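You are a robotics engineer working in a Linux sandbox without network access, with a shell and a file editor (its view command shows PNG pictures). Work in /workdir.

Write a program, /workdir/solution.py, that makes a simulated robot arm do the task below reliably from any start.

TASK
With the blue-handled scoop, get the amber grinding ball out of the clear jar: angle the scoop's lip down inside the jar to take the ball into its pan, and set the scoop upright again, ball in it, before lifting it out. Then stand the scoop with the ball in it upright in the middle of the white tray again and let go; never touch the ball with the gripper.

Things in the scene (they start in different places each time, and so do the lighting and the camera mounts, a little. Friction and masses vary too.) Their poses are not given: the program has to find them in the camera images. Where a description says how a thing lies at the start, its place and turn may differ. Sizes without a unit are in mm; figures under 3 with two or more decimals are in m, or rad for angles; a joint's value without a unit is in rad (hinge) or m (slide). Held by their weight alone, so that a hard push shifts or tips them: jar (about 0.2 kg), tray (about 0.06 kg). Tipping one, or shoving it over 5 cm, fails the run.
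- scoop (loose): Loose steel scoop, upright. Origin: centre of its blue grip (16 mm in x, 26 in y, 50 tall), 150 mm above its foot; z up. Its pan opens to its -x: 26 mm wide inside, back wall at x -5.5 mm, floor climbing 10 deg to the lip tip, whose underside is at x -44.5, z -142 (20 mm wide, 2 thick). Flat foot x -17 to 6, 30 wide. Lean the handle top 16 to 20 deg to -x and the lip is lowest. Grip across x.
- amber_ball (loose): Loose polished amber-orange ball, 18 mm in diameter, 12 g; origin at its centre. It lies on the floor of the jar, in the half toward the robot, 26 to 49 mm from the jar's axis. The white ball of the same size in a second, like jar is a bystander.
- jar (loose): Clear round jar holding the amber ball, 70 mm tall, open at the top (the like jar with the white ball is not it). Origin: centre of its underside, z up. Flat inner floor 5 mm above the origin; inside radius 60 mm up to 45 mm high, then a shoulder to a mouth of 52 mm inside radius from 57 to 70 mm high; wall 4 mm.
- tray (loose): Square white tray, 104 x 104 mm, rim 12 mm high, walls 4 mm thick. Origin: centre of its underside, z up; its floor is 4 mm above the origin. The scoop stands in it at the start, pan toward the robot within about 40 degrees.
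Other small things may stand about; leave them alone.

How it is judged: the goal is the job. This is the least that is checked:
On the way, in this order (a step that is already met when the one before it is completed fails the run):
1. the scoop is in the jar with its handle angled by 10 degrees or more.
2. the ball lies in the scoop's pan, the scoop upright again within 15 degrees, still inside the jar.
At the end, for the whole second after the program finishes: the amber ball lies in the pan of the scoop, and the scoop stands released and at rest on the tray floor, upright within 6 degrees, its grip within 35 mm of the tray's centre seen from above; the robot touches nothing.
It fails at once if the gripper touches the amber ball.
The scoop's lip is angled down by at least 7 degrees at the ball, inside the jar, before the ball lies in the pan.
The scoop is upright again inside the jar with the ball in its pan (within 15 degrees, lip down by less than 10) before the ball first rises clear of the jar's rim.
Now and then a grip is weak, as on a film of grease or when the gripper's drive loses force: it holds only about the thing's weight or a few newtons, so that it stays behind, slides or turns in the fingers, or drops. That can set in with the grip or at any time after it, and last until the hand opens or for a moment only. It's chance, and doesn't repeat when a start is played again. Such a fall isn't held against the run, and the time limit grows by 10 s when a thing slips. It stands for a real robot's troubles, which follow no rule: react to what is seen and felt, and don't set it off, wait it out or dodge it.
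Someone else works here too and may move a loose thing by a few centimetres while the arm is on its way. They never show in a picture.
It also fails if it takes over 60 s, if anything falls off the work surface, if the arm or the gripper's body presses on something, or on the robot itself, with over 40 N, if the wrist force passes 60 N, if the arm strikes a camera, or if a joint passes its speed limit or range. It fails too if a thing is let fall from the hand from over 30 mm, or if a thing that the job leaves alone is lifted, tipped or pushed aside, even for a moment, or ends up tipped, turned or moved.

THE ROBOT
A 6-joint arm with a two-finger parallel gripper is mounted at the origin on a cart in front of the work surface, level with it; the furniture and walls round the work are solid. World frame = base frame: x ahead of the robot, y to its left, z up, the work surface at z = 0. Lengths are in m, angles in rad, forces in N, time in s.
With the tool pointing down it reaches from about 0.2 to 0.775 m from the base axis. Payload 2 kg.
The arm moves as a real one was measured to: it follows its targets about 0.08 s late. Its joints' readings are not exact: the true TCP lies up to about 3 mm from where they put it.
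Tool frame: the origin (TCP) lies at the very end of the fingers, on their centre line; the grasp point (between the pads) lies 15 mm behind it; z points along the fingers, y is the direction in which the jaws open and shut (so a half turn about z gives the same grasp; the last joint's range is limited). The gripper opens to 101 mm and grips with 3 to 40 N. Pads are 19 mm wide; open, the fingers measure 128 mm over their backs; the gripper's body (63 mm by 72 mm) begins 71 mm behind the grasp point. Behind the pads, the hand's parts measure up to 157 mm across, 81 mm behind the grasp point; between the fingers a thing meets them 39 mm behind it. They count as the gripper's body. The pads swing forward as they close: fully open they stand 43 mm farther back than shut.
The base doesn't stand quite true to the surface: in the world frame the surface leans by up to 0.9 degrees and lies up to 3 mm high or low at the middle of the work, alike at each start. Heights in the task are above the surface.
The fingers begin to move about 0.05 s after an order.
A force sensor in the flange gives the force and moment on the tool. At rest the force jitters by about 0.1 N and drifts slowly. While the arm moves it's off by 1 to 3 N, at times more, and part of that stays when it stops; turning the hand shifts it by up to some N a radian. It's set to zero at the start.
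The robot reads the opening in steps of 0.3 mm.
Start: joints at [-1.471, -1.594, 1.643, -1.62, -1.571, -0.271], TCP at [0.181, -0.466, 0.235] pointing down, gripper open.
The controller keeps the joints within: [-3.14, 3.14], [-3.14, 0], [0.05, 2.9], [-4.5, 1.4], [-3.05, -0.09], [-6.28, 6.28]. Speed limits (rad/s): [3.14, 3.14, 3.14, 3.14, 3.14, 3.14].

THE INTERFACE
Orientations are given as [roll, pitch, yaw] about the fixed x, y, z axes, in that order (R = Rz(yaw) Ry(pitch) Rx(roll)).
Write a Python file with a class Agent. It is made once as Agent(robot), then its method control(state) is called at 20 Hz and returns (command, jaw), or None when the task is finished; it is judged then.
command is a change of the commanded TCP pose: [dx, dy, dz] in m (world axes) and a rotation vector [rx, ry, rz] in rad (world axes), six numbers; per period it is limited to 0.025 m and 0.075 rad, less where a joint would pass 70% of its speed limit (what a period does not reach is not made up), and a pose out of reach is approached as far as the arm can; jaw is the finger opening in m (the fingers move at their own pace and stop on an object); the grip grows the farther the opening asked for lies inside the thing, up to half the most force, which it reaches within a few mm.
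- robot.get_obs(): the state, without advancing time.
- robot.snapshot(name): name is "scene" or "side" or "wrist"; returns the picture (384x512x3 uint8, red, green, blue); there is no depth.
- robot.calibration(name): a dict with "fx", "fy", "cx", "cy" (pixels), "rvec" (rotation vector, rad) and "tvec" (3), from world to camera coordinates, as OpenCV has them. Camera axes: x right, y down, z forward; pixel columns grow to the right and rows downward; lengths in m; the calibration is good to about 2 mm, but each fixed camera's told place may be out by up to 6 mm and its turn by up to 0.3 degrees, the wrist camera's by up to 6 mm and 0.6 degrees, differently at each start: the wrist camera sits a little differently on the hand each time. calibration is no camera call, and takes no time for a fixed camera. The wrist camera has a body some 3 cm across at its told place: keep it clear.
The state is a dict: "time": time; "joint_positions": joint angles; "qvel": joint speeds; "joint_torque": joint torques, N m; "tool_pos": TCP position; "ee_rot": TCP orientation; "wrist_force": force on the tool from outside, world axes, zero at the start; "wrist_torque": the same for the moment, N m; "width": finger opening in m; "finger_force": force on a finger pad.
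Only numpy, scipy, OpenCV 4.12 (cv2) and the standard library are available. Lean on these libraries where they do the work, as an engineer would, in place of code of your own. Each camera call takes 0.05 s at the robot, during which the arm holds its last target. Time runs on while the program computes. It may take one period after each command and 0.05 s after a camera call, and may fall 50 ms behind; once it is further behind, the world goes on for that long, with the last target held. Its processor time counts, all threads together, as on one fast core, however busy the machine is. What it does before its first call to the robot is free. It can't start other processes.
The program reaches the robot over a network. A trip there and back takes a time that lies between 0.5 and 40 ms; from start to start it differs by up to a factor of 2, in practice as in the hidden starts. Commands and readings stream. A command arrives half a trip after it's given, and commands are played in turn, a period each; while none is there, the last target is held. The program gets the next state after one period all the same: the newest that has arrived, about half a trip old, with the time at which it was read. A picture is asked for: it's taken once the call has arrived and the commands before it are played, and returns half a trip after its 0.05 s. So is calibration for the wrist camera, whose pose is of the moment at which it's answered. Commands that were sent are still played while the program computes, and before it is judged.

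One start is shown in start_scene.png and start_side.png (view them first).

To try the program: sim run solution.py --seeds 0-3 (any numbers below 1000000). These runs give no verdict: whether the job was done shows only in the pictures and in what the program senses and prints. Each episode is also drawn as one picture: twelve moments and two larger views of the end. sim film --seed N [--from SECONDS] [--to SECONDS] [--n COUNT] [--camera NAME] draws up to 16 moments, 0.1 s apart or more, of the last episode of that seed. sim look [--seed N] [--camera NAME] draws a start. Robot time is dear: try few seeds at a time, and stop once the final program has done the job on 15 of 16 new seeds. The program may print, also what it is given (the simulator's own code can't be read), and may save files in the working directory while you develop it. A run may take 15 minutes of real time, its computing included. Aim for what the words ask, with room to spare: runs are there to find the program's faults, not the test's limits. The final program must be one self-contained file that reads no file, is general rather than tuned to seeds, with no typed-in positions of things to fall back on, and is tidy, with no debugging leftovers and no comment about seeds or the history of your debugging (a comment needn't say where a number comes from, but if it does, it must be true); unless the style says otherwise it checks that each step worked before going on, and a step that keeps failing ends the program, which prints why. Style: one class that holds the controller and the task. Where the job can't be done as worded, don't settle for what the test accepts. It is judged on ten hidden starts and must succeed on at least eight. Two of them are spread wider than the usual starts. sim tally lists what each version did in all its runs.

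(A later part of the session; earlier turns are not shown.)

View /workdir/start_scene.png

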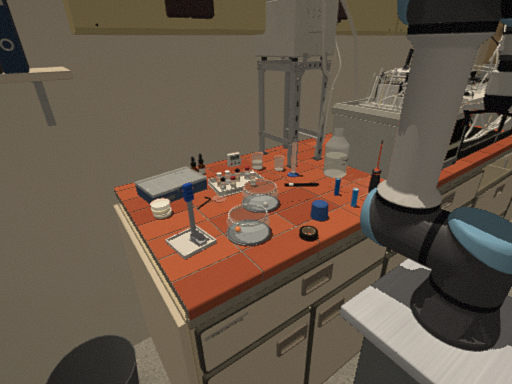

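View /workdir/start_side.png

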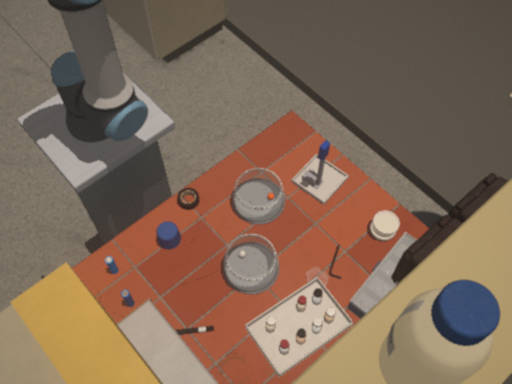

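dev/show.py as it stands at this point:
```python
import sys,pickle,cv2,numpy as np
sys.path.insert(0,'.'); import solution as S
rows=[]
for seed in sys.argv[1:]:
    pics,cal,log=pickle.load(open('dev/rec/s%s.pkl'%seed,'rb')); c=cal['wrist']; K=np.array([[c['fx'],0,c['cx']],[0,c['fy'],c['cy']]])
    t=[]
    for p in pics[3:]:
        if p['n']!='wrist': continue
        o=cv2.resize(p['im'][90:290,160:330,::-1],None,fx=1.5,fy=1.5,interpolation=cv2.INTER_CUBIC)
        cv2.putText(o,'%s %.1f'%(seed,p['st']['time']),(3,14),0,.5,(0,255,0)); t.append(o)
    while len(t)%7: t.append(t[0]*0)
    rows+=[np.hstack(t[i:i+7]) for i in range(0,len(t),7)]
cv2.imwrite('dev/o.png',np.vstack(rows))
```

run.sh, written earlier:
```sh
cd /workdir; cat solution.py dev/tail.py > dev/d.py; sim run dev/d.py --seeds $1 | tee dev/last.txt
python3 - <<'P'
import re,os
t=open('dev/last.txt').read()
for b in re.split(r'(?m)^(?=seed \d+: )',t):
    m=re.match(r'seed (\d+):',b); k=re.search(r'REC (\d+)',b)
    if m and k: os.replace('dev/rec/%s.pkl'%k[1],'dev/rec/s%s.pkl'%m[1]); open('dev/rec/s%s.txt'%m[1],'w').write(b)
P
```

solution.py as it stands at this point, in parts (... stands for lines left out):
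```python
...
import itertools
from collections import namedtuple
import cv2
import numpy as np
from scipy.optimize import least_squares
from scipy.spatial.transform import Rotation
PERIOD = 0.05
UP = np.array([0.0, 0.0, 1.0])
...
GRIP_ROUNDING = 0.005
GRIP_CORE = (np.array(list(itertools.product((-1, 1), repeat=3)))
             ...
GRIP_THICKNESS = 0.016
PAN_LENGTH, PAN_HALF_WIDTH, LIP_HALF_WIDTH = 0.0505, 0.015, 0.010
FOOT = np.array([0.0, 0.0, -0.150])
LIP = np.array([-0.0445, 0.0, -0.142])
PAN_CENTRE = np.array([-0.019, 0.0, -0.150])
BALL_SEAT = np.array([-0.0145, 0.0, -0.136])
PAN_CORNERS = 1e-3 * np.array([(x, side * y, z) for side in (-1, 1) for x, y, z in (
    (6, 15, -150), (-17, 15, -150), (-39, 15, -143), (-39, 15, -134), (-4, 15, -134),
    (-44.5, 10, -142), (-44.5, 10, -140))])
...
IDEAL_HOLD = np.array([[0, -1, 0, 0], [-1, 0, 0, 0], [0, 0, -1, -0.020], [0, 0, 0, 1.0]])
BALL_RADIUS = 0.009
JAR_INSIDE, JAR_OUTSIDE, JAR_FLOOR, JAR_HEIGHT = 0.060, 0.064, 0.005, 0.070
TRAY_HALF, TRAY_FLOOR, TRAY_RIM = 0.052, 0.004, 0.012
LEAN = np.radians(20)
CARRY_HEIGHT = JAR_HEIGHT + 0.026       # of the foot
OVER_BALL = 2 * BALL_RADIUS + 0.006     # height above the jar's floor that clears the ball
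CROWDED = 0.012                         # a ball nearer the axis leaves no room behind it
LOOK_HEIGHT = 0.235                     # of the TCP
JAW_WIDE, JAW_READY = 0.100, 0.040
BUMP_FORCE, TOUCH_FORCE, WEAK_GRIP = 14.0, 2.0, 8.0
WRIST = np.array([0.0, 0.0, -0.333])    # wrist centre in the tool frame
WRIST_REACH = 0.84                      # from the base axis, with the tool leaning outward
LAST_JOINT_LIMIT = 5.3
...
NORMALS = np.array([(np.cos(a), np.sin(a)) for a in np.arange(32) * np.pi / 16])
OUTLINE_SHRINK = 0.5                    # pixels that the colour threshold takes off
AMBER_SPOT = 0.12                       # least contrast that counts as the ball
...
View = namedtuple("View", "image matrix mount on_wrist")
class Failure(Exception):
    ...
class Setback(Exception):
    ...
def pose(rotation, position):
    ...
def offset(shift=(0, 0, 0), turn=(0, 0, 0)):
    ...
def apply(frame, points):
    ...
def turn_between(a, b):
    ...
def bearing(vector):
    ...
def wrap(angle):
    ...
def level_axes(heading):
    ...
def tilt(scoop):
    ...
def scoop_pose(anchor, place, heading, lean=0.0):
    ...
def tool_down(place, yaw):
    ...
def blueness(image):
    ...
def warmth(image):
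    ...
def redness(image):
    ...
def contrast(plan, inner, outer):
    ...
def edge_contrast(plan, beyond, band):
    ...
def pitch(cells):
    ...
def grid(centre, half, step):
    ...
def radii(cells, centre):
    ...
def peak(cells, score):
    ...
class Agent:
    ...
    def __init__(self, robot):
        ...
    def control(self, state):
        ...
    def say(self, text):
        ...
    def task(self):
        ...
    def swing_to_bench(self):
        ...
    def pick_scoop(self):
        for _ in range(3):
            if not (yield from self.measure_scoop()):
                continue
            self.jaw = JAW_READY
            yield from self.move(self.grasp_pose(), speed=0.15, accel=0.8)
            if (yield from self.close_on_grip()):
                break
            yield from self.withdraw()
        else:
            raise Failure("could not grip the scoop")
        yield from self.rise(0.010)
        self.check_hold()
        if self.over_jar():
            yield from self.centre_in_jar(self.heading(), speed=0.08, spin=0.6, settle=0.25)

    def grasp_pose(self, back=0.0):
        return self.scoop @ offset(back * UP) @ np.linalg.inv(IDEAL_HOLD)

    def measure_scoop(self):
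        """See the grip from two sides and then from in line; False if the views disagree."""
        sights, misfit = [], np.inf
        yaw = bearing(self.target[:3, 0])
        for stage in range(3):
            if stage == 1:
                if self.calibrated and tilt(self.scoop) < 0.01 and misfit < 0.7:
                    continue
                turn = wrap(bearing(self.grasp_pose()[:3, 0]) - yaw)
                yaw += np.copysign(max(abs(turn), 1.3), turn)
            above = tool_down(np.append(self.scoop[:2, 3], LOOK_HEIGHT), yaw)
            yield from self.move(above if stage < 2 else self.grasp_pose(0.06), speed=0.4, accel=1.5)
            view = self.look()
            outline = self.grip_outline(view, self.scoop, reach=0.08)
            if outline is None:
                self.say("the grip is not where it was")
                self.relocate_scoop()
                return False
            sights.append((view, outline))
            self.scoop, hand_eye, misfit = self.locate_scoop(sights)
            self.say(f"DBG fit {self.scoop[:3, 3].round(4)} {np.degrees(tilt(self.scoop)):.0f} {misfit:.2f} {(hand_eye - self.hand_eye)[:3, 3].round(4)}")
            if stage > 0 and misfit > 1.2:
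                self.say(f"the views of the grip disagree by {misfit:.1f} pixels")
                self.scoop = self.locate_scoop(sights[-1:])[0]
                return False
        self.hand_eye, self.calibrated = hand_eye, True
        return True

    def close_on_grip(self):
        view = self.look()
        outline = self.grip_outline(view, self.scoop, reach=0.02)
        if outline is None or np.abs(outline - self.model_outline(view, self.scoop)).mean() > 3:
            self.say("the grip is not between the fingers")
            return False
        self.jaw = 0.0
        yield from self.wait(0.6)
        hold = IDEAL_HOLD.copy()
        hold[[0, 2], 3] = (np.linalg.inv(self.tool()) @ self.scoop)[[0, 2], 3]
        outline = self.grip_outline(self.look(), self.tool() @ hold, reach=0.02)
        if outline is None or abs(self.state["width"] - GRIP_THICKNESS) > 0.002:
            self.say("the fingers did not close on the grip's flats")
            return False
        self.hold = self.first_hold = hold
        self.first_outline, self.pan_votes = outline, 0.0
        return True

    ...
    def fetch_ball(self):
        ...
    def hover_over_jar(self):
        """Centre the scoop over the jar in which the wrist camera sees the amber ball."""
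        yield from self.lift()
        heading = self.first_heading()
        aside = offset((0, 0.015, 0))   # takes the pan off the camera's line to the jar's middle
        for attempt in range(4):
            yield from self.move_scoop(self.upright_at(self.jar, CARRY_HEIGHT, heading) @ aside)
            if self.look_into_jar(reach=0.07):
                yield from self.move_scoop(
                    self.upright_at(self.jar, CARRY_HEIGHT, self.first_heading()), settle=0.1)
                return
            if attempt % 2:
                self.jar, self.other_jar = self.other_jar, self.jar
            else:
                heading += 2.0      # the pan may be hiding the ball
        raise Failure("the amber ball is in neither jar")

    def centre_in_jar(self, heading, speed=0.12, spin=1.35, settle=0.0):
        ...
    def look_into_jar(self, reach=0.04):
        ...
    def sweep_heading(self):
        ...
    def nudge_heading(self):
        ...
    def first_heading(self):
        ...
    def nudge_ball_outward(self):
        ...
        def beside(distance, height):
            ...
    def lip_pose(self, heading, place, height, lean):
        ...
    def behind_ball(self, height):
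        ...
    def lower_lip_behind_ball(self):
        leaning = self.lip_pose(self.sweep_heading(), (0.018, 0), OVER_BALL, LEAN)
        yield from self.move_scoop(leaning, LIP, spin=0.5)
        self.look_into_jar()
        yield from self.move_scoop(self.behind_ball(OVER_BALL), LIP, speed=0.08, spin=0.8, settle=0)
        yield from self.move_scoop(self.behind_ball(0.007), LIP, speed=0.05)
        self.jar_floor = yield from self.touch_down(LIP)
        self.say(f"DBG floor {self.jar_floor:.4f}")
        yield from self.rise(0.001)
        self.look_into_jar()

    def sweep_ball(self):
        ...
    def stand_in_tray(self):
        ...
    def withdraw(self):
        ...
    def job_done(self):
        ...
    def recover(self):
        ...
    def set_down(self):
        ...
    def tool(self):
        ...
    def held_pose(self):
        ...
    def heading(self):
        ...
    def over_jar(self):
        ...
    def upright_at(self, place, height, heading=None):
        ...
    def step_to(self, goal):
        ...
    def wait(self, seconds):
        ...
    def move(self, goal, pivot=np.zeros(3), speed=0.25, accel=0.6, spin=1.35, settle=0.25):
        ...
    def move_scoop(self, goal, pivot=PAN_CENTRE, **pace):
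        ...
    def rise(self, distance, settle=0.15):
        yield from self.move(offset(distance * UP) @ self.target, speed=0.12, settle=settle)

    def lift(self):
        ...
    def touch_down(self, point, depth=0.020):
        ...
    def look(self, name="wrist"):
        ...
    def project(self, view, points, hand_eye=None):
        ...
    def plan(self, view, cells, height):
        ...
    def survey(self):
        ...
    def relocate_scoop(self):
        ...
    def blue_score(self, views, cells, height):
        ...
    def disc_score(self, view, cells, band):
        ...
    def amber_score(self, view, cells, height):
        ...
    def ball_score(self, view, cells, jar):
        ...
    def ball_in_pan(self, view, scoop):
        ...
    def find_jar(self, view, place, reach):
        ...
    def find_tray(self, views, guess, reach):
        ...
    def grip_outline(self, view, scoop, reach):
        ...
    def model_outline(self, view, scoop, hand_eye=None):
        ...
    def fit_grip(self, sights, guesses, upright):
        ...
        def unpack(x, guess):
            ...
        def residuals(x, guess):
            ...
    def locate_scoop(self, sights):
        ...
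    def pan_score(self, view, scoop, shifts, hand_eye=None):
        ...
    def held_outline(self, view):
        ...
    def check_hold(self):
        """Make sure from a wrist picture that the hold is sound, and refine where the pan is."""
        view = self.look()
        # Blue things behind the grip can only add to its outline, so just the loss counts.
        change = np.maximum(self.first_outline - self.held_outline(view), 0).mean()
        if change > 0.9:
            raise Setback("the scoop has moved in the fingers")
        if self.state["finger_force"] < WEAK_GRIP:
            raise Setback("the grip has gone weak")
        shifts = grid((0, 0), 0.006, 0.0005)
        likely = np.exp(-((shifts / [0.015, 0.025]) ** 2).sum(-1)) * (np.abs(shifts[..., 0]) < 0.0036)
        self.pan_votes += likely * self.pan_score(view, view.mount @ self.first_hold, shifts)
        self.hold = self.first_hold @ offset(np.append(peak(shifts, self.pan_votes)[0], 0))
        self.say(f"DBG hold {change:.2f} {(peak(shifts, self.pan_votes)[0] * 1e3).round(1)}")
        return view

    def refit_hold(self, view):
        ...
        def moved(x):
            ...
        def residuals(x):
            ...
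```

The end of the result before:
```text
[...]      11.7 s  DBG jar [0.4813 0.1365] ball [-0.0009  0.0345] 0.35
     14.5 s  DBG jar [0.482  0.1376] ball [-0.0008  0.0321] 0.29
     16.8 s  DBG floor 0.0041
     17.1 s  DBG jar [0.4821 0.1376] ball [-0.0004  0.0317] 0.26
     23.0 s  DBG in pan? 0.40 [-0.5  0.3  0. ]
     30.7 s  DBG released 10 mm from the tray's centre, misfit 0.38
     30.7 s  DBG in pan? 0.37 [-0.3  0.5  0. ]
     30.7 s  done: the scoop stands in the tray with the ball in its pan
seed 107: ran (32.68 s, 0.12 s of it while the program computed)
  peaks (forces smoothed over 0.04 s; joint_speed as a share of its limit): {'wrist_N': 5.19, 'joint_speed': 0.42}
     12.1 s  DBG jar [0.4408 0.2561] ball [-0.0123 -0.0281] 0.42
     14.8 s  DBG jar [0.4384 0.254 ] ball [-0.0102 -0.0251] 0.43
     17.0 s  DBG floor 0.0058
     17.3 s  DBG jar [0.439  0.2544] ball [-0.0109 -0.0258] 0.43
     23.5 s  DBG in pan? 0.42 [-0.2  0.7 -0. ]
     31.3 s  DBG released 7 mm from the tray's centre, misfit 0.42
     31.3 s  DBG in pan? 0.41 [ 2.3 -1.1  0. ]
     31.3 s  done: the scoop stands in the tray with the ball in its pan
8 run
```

```bash
cd /workdir; python3 - <<'E'
import pickle,numpy as np
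np.set_printoptions(precision=2,suppress=True)
pics,cal,log=pickle.load(open('/workdir/dev/rec/s100.pkl','rb'))
for i,(st,T,j) in enumerate(log):
    t=st['time']
    if 7.4<t<12.4 and i%2==0: print('%.2f'%t,st['wrist_force'],st['wrist_torque'],'%.2f %.2f'%(st['tool_pos'][2]*1e3,T[2,3]*1e3),'%.1f %.1f'%(st['finger_force'],st['width']*1e3))
E
grep -h -e 'DBG tray' -e 'DBG blue' -e facing dev/rec/s10?.txt | awk '$1<7' | grep -v '^ *[2345]\..*facing' | cut -c10-70 | sort | column -c 200
```

View /workdir/pics/film_29_100.png

```text
7.44 [-0.04 -0.36  0.11] [-0.   -0.02 -0.01] 134.15 134.15 0.0 36.1
7.54 [-0.05 -0.16  0.07] [-0.01 -0.01 -0.01] 134.15 134.15 0.0 23.3
7.64 [-0.43 -0.46 -0.89] [-0.03 -0.02 -0.  ] 134.33 134.15 17.6 15.6
7.74 [0.21 0.15 1.11] [-0.01 -0.06  0.03] 134.28 134.15 17.9 15.6
7.84 [-0.08 -0.12  0.62] [-0.01 -0.08  0.01] 134.21 134.15 5.6 15.9
7.94 [-0.09  0.04  0.59] [ 0.01 -0.09 -0.  ] 134.20 134.71 4.2 15.9
8.11 [-0.25 -0.23 -0.6 ] [ 0.03 -0.09 -0.01] 134.42 138.09 4.1 15.9
8.21 [-0.13 -0.11 -2.01] [ 0.03 -0.07  0.01] 136.78 142.17 26.0 15.3
8.31 [ 0.32  0.09 -1.22] [ 0.01 -0.02  0.  ] 140.66 144.15 25.9 15.3
8.41 [-0.39  0.45 -1.25] [ 0.02 -0.02 -0.01] 143.55 144.15 25.9 15.3
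8.51 [-0.49  0.21 -1.1 ] [ 0.   -0.01 -0.  ] 144.07 144.38 25.9 15.3
8.78 [-0.33 -0.5  -1.75] [-0.05 -0.05 -0.01] 144.12 145.85 25.9 15.3
8.88 [-0.68 -0.67 -0.93] [-0.04 -0.05 -0.  ] 145.11 147.96 25.9 15.3
8.98 [-0.17  0.02 -0.79] [-0.   -0.03 -0.01] 147.05 149.86 25.9 15.3
9.08 [-0.86 -0.03 -0.49] [ 0.05  0.01 -0.  ] 149.11 150.68 25.9 15.3
9.18 [-0.31  0.18 -0.94] [ 0.05  0.02 -0.  ] 150.38 150.68 25.9 15.3
9.28 [ 0.11 -0.3  -0.8 ] [ 0.   -0.01 -0.01] 150.60 150.24 25.9 15.3
9.44 [-0.04 -0.23 -0.54] [ 0.01 -0.03  0.  ] 150.34 148.31 25.9 15.3
9.54 [-0.14 -0.2  -1.1 ] [ 0.01 -0.01 -0.01] 148.86 147.88 25.9 15.3
9.64 [-0.37 -0.02 -0.91] [-0.02 -0.   -0.01] 147.78 147.88 25.9 15.3
9.80 [-0.51  0.07 -0.58] [-0.01 -0.02 -0.  ] 147.72 147.08 25.9 15.3
9.90 [-0.75  0.22 -0.74] [ 0.   -0.01 -0.01] 147.22 146.28 25.9 15.3
10.00 [-0.47 -0.21 -0.61] [-0.   -0.02  0.01] 146.41 145.48 25.9 15.3
10.10 [-0.63 -0.03 -1.06] [-0.01 -0.    0.  ] 145.61 144.68 25.9 15.3
10.20 [-0.92  0.25 -1.06] [-0.01 -0.01 -0.01] 144.81 143.88 25.9 15.3
10.30 [-0.57  0.22 -1.18] [ 0.   -0.03 -0.  ] 144.00 143.08 25.9 15.3
10.40 [-1.05  0.45 -0.51] [ 0.   -0.01  0.  ] 143.20 142.28 25.9 15.3
10.50 [-0.21 -0.14 -0.48] [-0. -0.  0.] 142.41 141.48 25.9 15.3
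10.60 [-0.48  0.06  0.19] [-0.03  0.   -0.01] 141.61 140.68 25.9 15.3
10.70 [-0.33 -0.09 -0.56] [-0.01 -0.02  0.  ] 140.80 139.88 25.9 15.3
10.80 [-0.36 -0.04 -0.61] [-0.01 -0.01  0.  ] 140.01 139.08 25.9 15.3
10.90 [-0.84  0.54 -0.61] [ 0.   -0.01 -0.01] 139.21 138.28 25.9 15.3
11.00 [-0.62  0.54 -0.26] [-0.   -0.01  0.01] 138.41 137.48 25.9 15.3
11.10 [-0.5   0.39 -0.1 ] [ 0. -0. -0.] 137.60 136.68 25.9 15.3
11.20 [-0.21  0.87 -0.21] [-0.01 -0.01  0.01] 136.81 135.88 25.9 15.3
11.30 [-1.51  0.43  6.81] [-0.06  0.51 -0.  ] 136.57 136.61 27.0 15.3
11.40 [-0.39  0.18  0.95] [-0.02  0.08 -0.02] 136.69 136.61 26.1 15.3
11.50 [-0.08  0.6   1.26] [ 0.01  0.06 -0.01] 136.69 136.61 26.2 15.3
11.60 [-0.09  0.49  0.52] [-0.01 -0.   -0.  ] 136.64 136.61 0.0 19.3
11.70 [-0.02  0.67  0.39] [-0.    0.   -0.02] 136.61 136.61 0.0 32.1
11.80 [-0.11  0.33  0.41] [-0.01 -0.01 -0.01] 136.62 136.61 0.0 40.0
11.90 [-0.13  0.48  0.24] [-0.01  0.   -0.02] 136.61 136.61 0.0 40.0
12.00 [-0.35  0.67  0.29] [-0.01  0.01 -0.02] 136.64 139.83 0.0 40.0
12.10 [-0.44 -0.24 -0.81] [-0.03 -0.   -0.  ] 138.41 148.33 0.0 40.0
12.20 [-0.58  0.26 -0.41] [-0.01 -0.02  0.01] 145.16 160.34 0.0 40.0
12.30 [-1.19  0.05 -0.11] [0.01 0.01 0.01] 156.09 174.11 0.0 40.0
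bash: column: command not found
```

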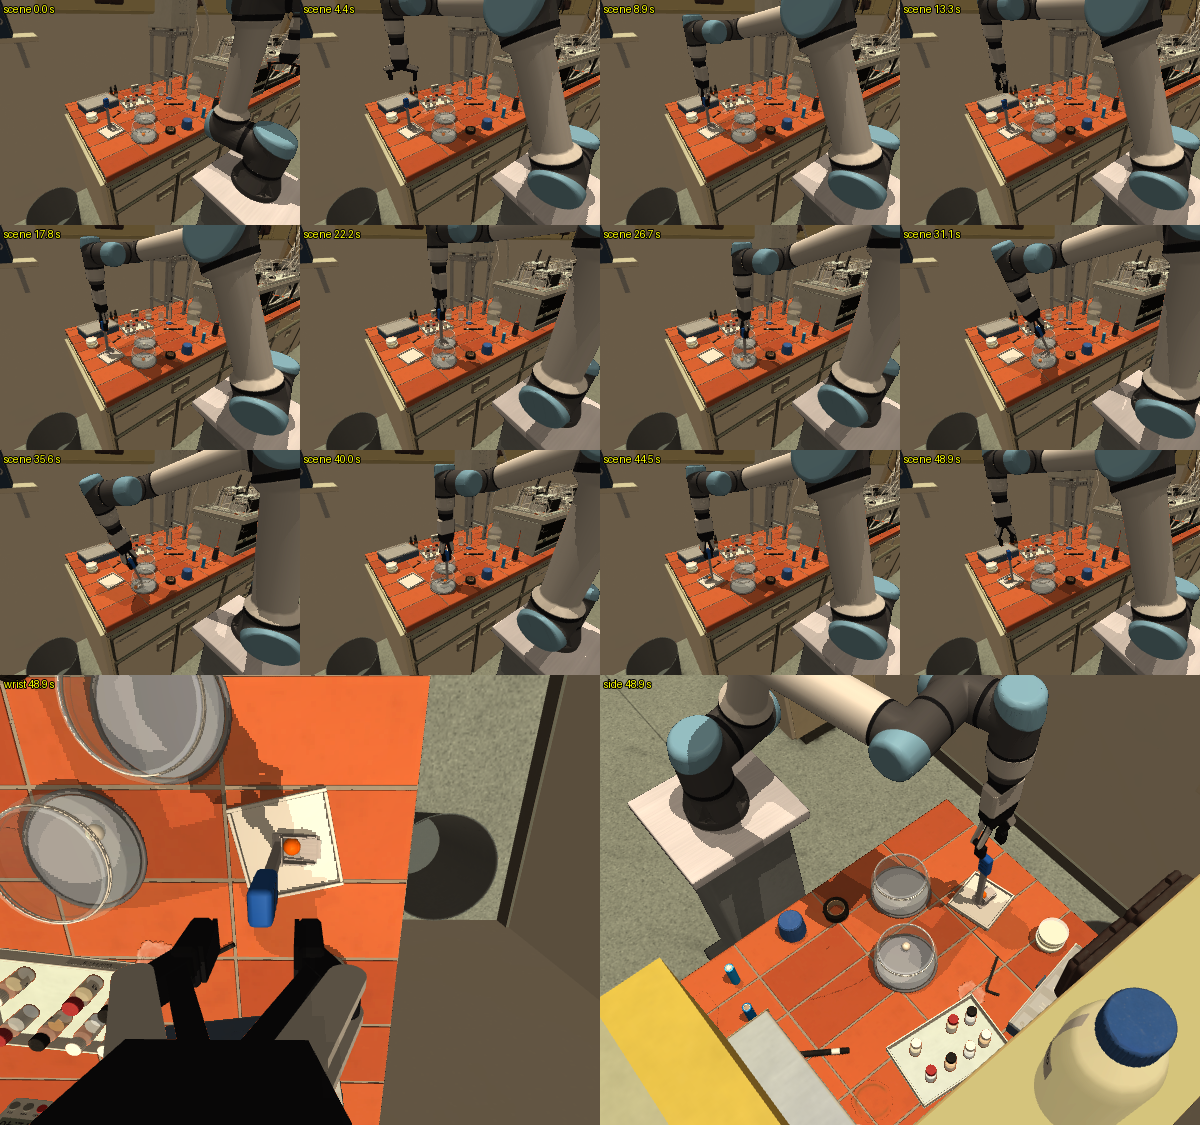

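```bash
cd /workdir; python3 - <<'E'
s=open('solution.py').read()
def rep(a,b):
    global s
    assert a in s,a
    s=s.replace(a,b)
a=s.index("    def measure_scoop"); b=s.index("    def close_on_grip")
s=s[:a]+'''    def measure_scoop(self, first_turn):
        """Locate the scoop from up to three sides; False if the views disagree.

        Turning the hand between views shows how the camera really sits on it, and the
        third view shows whether the scoop was moved meanwhile.
        """
        sights = []
        yaw = bearing(self.target[:3, 0]) + first_turn
        for stage in ("first", "turned", "in line"):
            if stage == "turned":
                if self.calibrated and tilt(self.scoop) < 0.01:
                    continue
                turn = wrap(bearing(self.grasp_pose()[:3, 0]) - yaw)
                yaw += turn / 2 if abs(turn) > 0.9 else turn + np.copysign(0.9, turn)
            above = tool_down(np.append(self.scoop[:2, 3], LOOK_HEIGHT), yaw)
            yield from self.move(self.grasp_pose(0.06) if stage == "in line" else above,
                                 speed=0.4, accel=1.5)
            view = self.look()
            outline = self.grip_outline(view, self.scoop, reach=0.08)
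            if outline is None:
                self.say("the grip is not where it was")
                self.relocate_scoop()
                return False
            sights.append((view, outline))
            self.scoop, hand_eye, misfit = self.locate_scoop(sights)
            self.say(f"DBG fit {self.scoop[:3, 3].round(4)} {np.degrees(tilt(self.scoop)):.0f} {misfit:.2f} {(hand_eye - self.hand_eye)[:3, 3].round(4)}")
            if len(sights) > 1 and misfit > 1.1:
                self.say(f"the views of the grip disagree by {misfit:.1f} pixels")
                self.scoop = self.locate_scoop(sights[-1:])[0]
                return False
        self.hand_eye, self.calibrated = hand_eye, True
        return True

'''+s[b:]
rep('''        for _ in range(3):
            if not (yield from self.measure_scoop()):
''','''        for attempt in range(4):
            if not (yield from self.measure_scoop(first_turn=0.6 if attempt else 0.0)):
''')
rep("leaning = self.lip_pose(self.sweep_heading(), (0.018, 0), OVER_BALL, LEAN)","ahead = np.clip(np.linalg.norm(self.ball) - 0.018, 0.006, 0.025)\n        leaning = self.lip_pose(self.sweep_heading(), (ahead, 0), OVER_BALL, LEAN)")
rep('''        yield from self.move(offset(distance * UP) @ self.target, speed=0.12, settle=settle)
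''','''        """Go straight up, but no farther once the grip goes weak."""
        for command in self.move(offset(distance * UP) @ self.target, speed=0.12, settle=settle):
            yield command
            self.check_grip_force()

    def check_grip_force(self):
        if self.state["finger_force"] < WEAK_GRIP:
            raise Setback("the grip has gone weak")
''')
rep('''        if self.state["finger_force"] < WEAK_GRIP:
            raise Setback("the grip has gone weak")
        shifts''','''        self.check_grip_force()
        shifts''')
open('solution.py','w').write(s)
E
cat > dev/i.py <<'E'
_A=Agent
class Agent(_A):
    def survey(s):
        global WRIST_REACH
        super().survey()
        k='%06d'%int(abs(s.rec.cal['side']['tvec'][0])*1e6)
        WRIST_REACH={"437509":.69,"455971":.61}[k]
        s.jar=s.jar+[.03,-.025]; s.tray=s.tray+[-.03,.03]; s.scoop[:2,3]+=[.025,.03]; s.ball=-s.ball
    def sweep_ball(s):
        print('alpha',np.degrees(wrap(s.sweep_heading()-bearing(s.ball)))); yield from super().sweep_ball()
E
bash dev/run.sh 9,20 dev/i.py | grep -v -e 'DBG hold 0\.[0-4]' -e 'DBG disc 0.[3-9]'; python3 dev/show.py 9 20
```

View /workdir/dev/o.png

```text
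seed 9: ran (34.61 s, 0.1 s of it while the program computed)
  peaks (forces smoothed over 0.04 s; joint_speed as a share of its limit): {'wrist_N': 4.96, 'joint_speed': 0.41}
  printed:
      0.0 s  DBG blue 0.97
      0.0 s  DBG tray [0.4783 0.1816] 0.44
      0.0 s  DBG survey [0.479 0.171] [0.478 0.182] [(0.046, array([0.472, 0.35 ]), array([0.021, 0.035])), (0.001, array([0.622, 0.291]), array([-0.026,  0.014]))]
      3.2 s  DBG facing [0.53 0.37]
      3.2 s  DBG fit [0.4819 0.1646 0.1543] 0 0.49 [0. 0. 0.]
      4.5 s  DBG facing [1.08 0.71]
      4.5 s  DBG fit [0.4826 0.1665 0.1541] 0 0.39 [-0.0006 -0.0018  0.0021]
      5.8 s  DBG facing [1.71 1.07]
      5.8 s  DBG fit [0.4834 0.1674 0.1541] 0 0.52 [-0.0003 -0.003   0.0021]
      8.0 s  DBG in pan? 0.00 [ 9.2 -2.2  0. ]
     10.9 s  DBG jar [0.4802 0.3446] ball [0.0182 0.0347] 0.38
     16.0 s  DBG jar [0.473  0.3478] ball [0.0253 0.0303] 0.38
     18.1 s  DBG floor 0.0083
     18.4 s  DBG jar [0.4734 0.3478] ball [0.0239 0.031 ] 0.39
    alpha 45.0
     25.7 s  DBG in pan? 0.38 [-0.3 -2.6 -0. ]
     25.7 s  the ball is in the pan
     28.4 s  DBG tray [0.4714 0.1809] 0.47
     29.7 s  DBG tray [0.4726 0.1814] 0.64
     33.2 s  DBG tray [0.4728 0.1814] 0.69
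     33.2 s  DBG released 10 mm from the tray's centre, misfit 0.35
     33.2 s  DBG in pan? 0.32 [-0.8 -3.4  0. ]
     33.2 s  done: the scoop stands in the tray with the ball in its pan
    REC 437509
seed 20: ran (35.02 s, 0.09 s of it while the program computed)
  peaks (forces smoothed over 0.04 s; joint_speed as a share of its limit): {'wrist_N': 6.65, 'joint_speed': 0.41}
  printed:
      0.0 s  DBG blue 0.99
      0.0 s  DBG tray [0.5521 0.1567] 0.37
      0.0 s  DBG survey [0.541 0.154] [0.552 0.157] [(0.001, array([0.445, 0.316]), array([-0.034,  0.001])), (0.056, array([ 0.552, -0.014]), array([0.028, 0.027]))]
      3.3 s  DBG facing [0.55 0.22]
      3.3 s  DBG fit [0.5343 0.1588 0.1543] 0 0.48 [0. 0. 0.]
      4.5 s  DBG facing [1.09 0.43]
      4.5 s  DBG fit [0.5366 0.1582 0.1542] 0 0.36 [0.001  0.     0.0032]
      5.7 s  DBG facing [1.62 0.64]
      5.7 s  DBG fit [0.5364 0.1587 0.1542] 0 0.35 [ 0.0004 -0.0003  0.0036]
      8.0 s  DBG in pan? 0.00 [ 0.8 -4.7  0. ]
     11.0 s  DBG hold 0.54 [1.  2.3]
     11.0 s  DBG jar [ 0.5514 -0.0116] ball [0.0261 0.0331] 0.25
     16.2 s  DBG jar [ 0.5479 -0.0084] ball [0.0276 0.0271] 0.37
     18.7 s  DBG floor 0.0047
     19.0 s  DBG jar [ 0.5483 -0.0082] ball [0.027  0.0267] 0.38
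    alpha 33.00000000000001
     25.8 s  DBG in pan? 0.39 [-0.2 -4.4 -0. ]
     25.8 s  the ball is in the pan
     28.8 s  DBG tray [0.5419 0.1677] 0.57
     30.1 s  DBG tray [0.5422 0.168 ] 0.62
     33.6 s  DBG tray [0.5428 0.1671] 0.67
     33.6 s  DBG released 10 mm from the tray's centre, misfit 0.48
     33.6 s  DBG in pan? 0.35 [-0.9 -2.7  0. ]
     33.6 s  done: the scoop stands in the tray with the ball in its pan
    REC 455971
seed 9 drawn, picture: /workdir/pics/film_31_9.png
seed 20 drawn, picture: /workdir/pics/film_31_20.png
2 run
```

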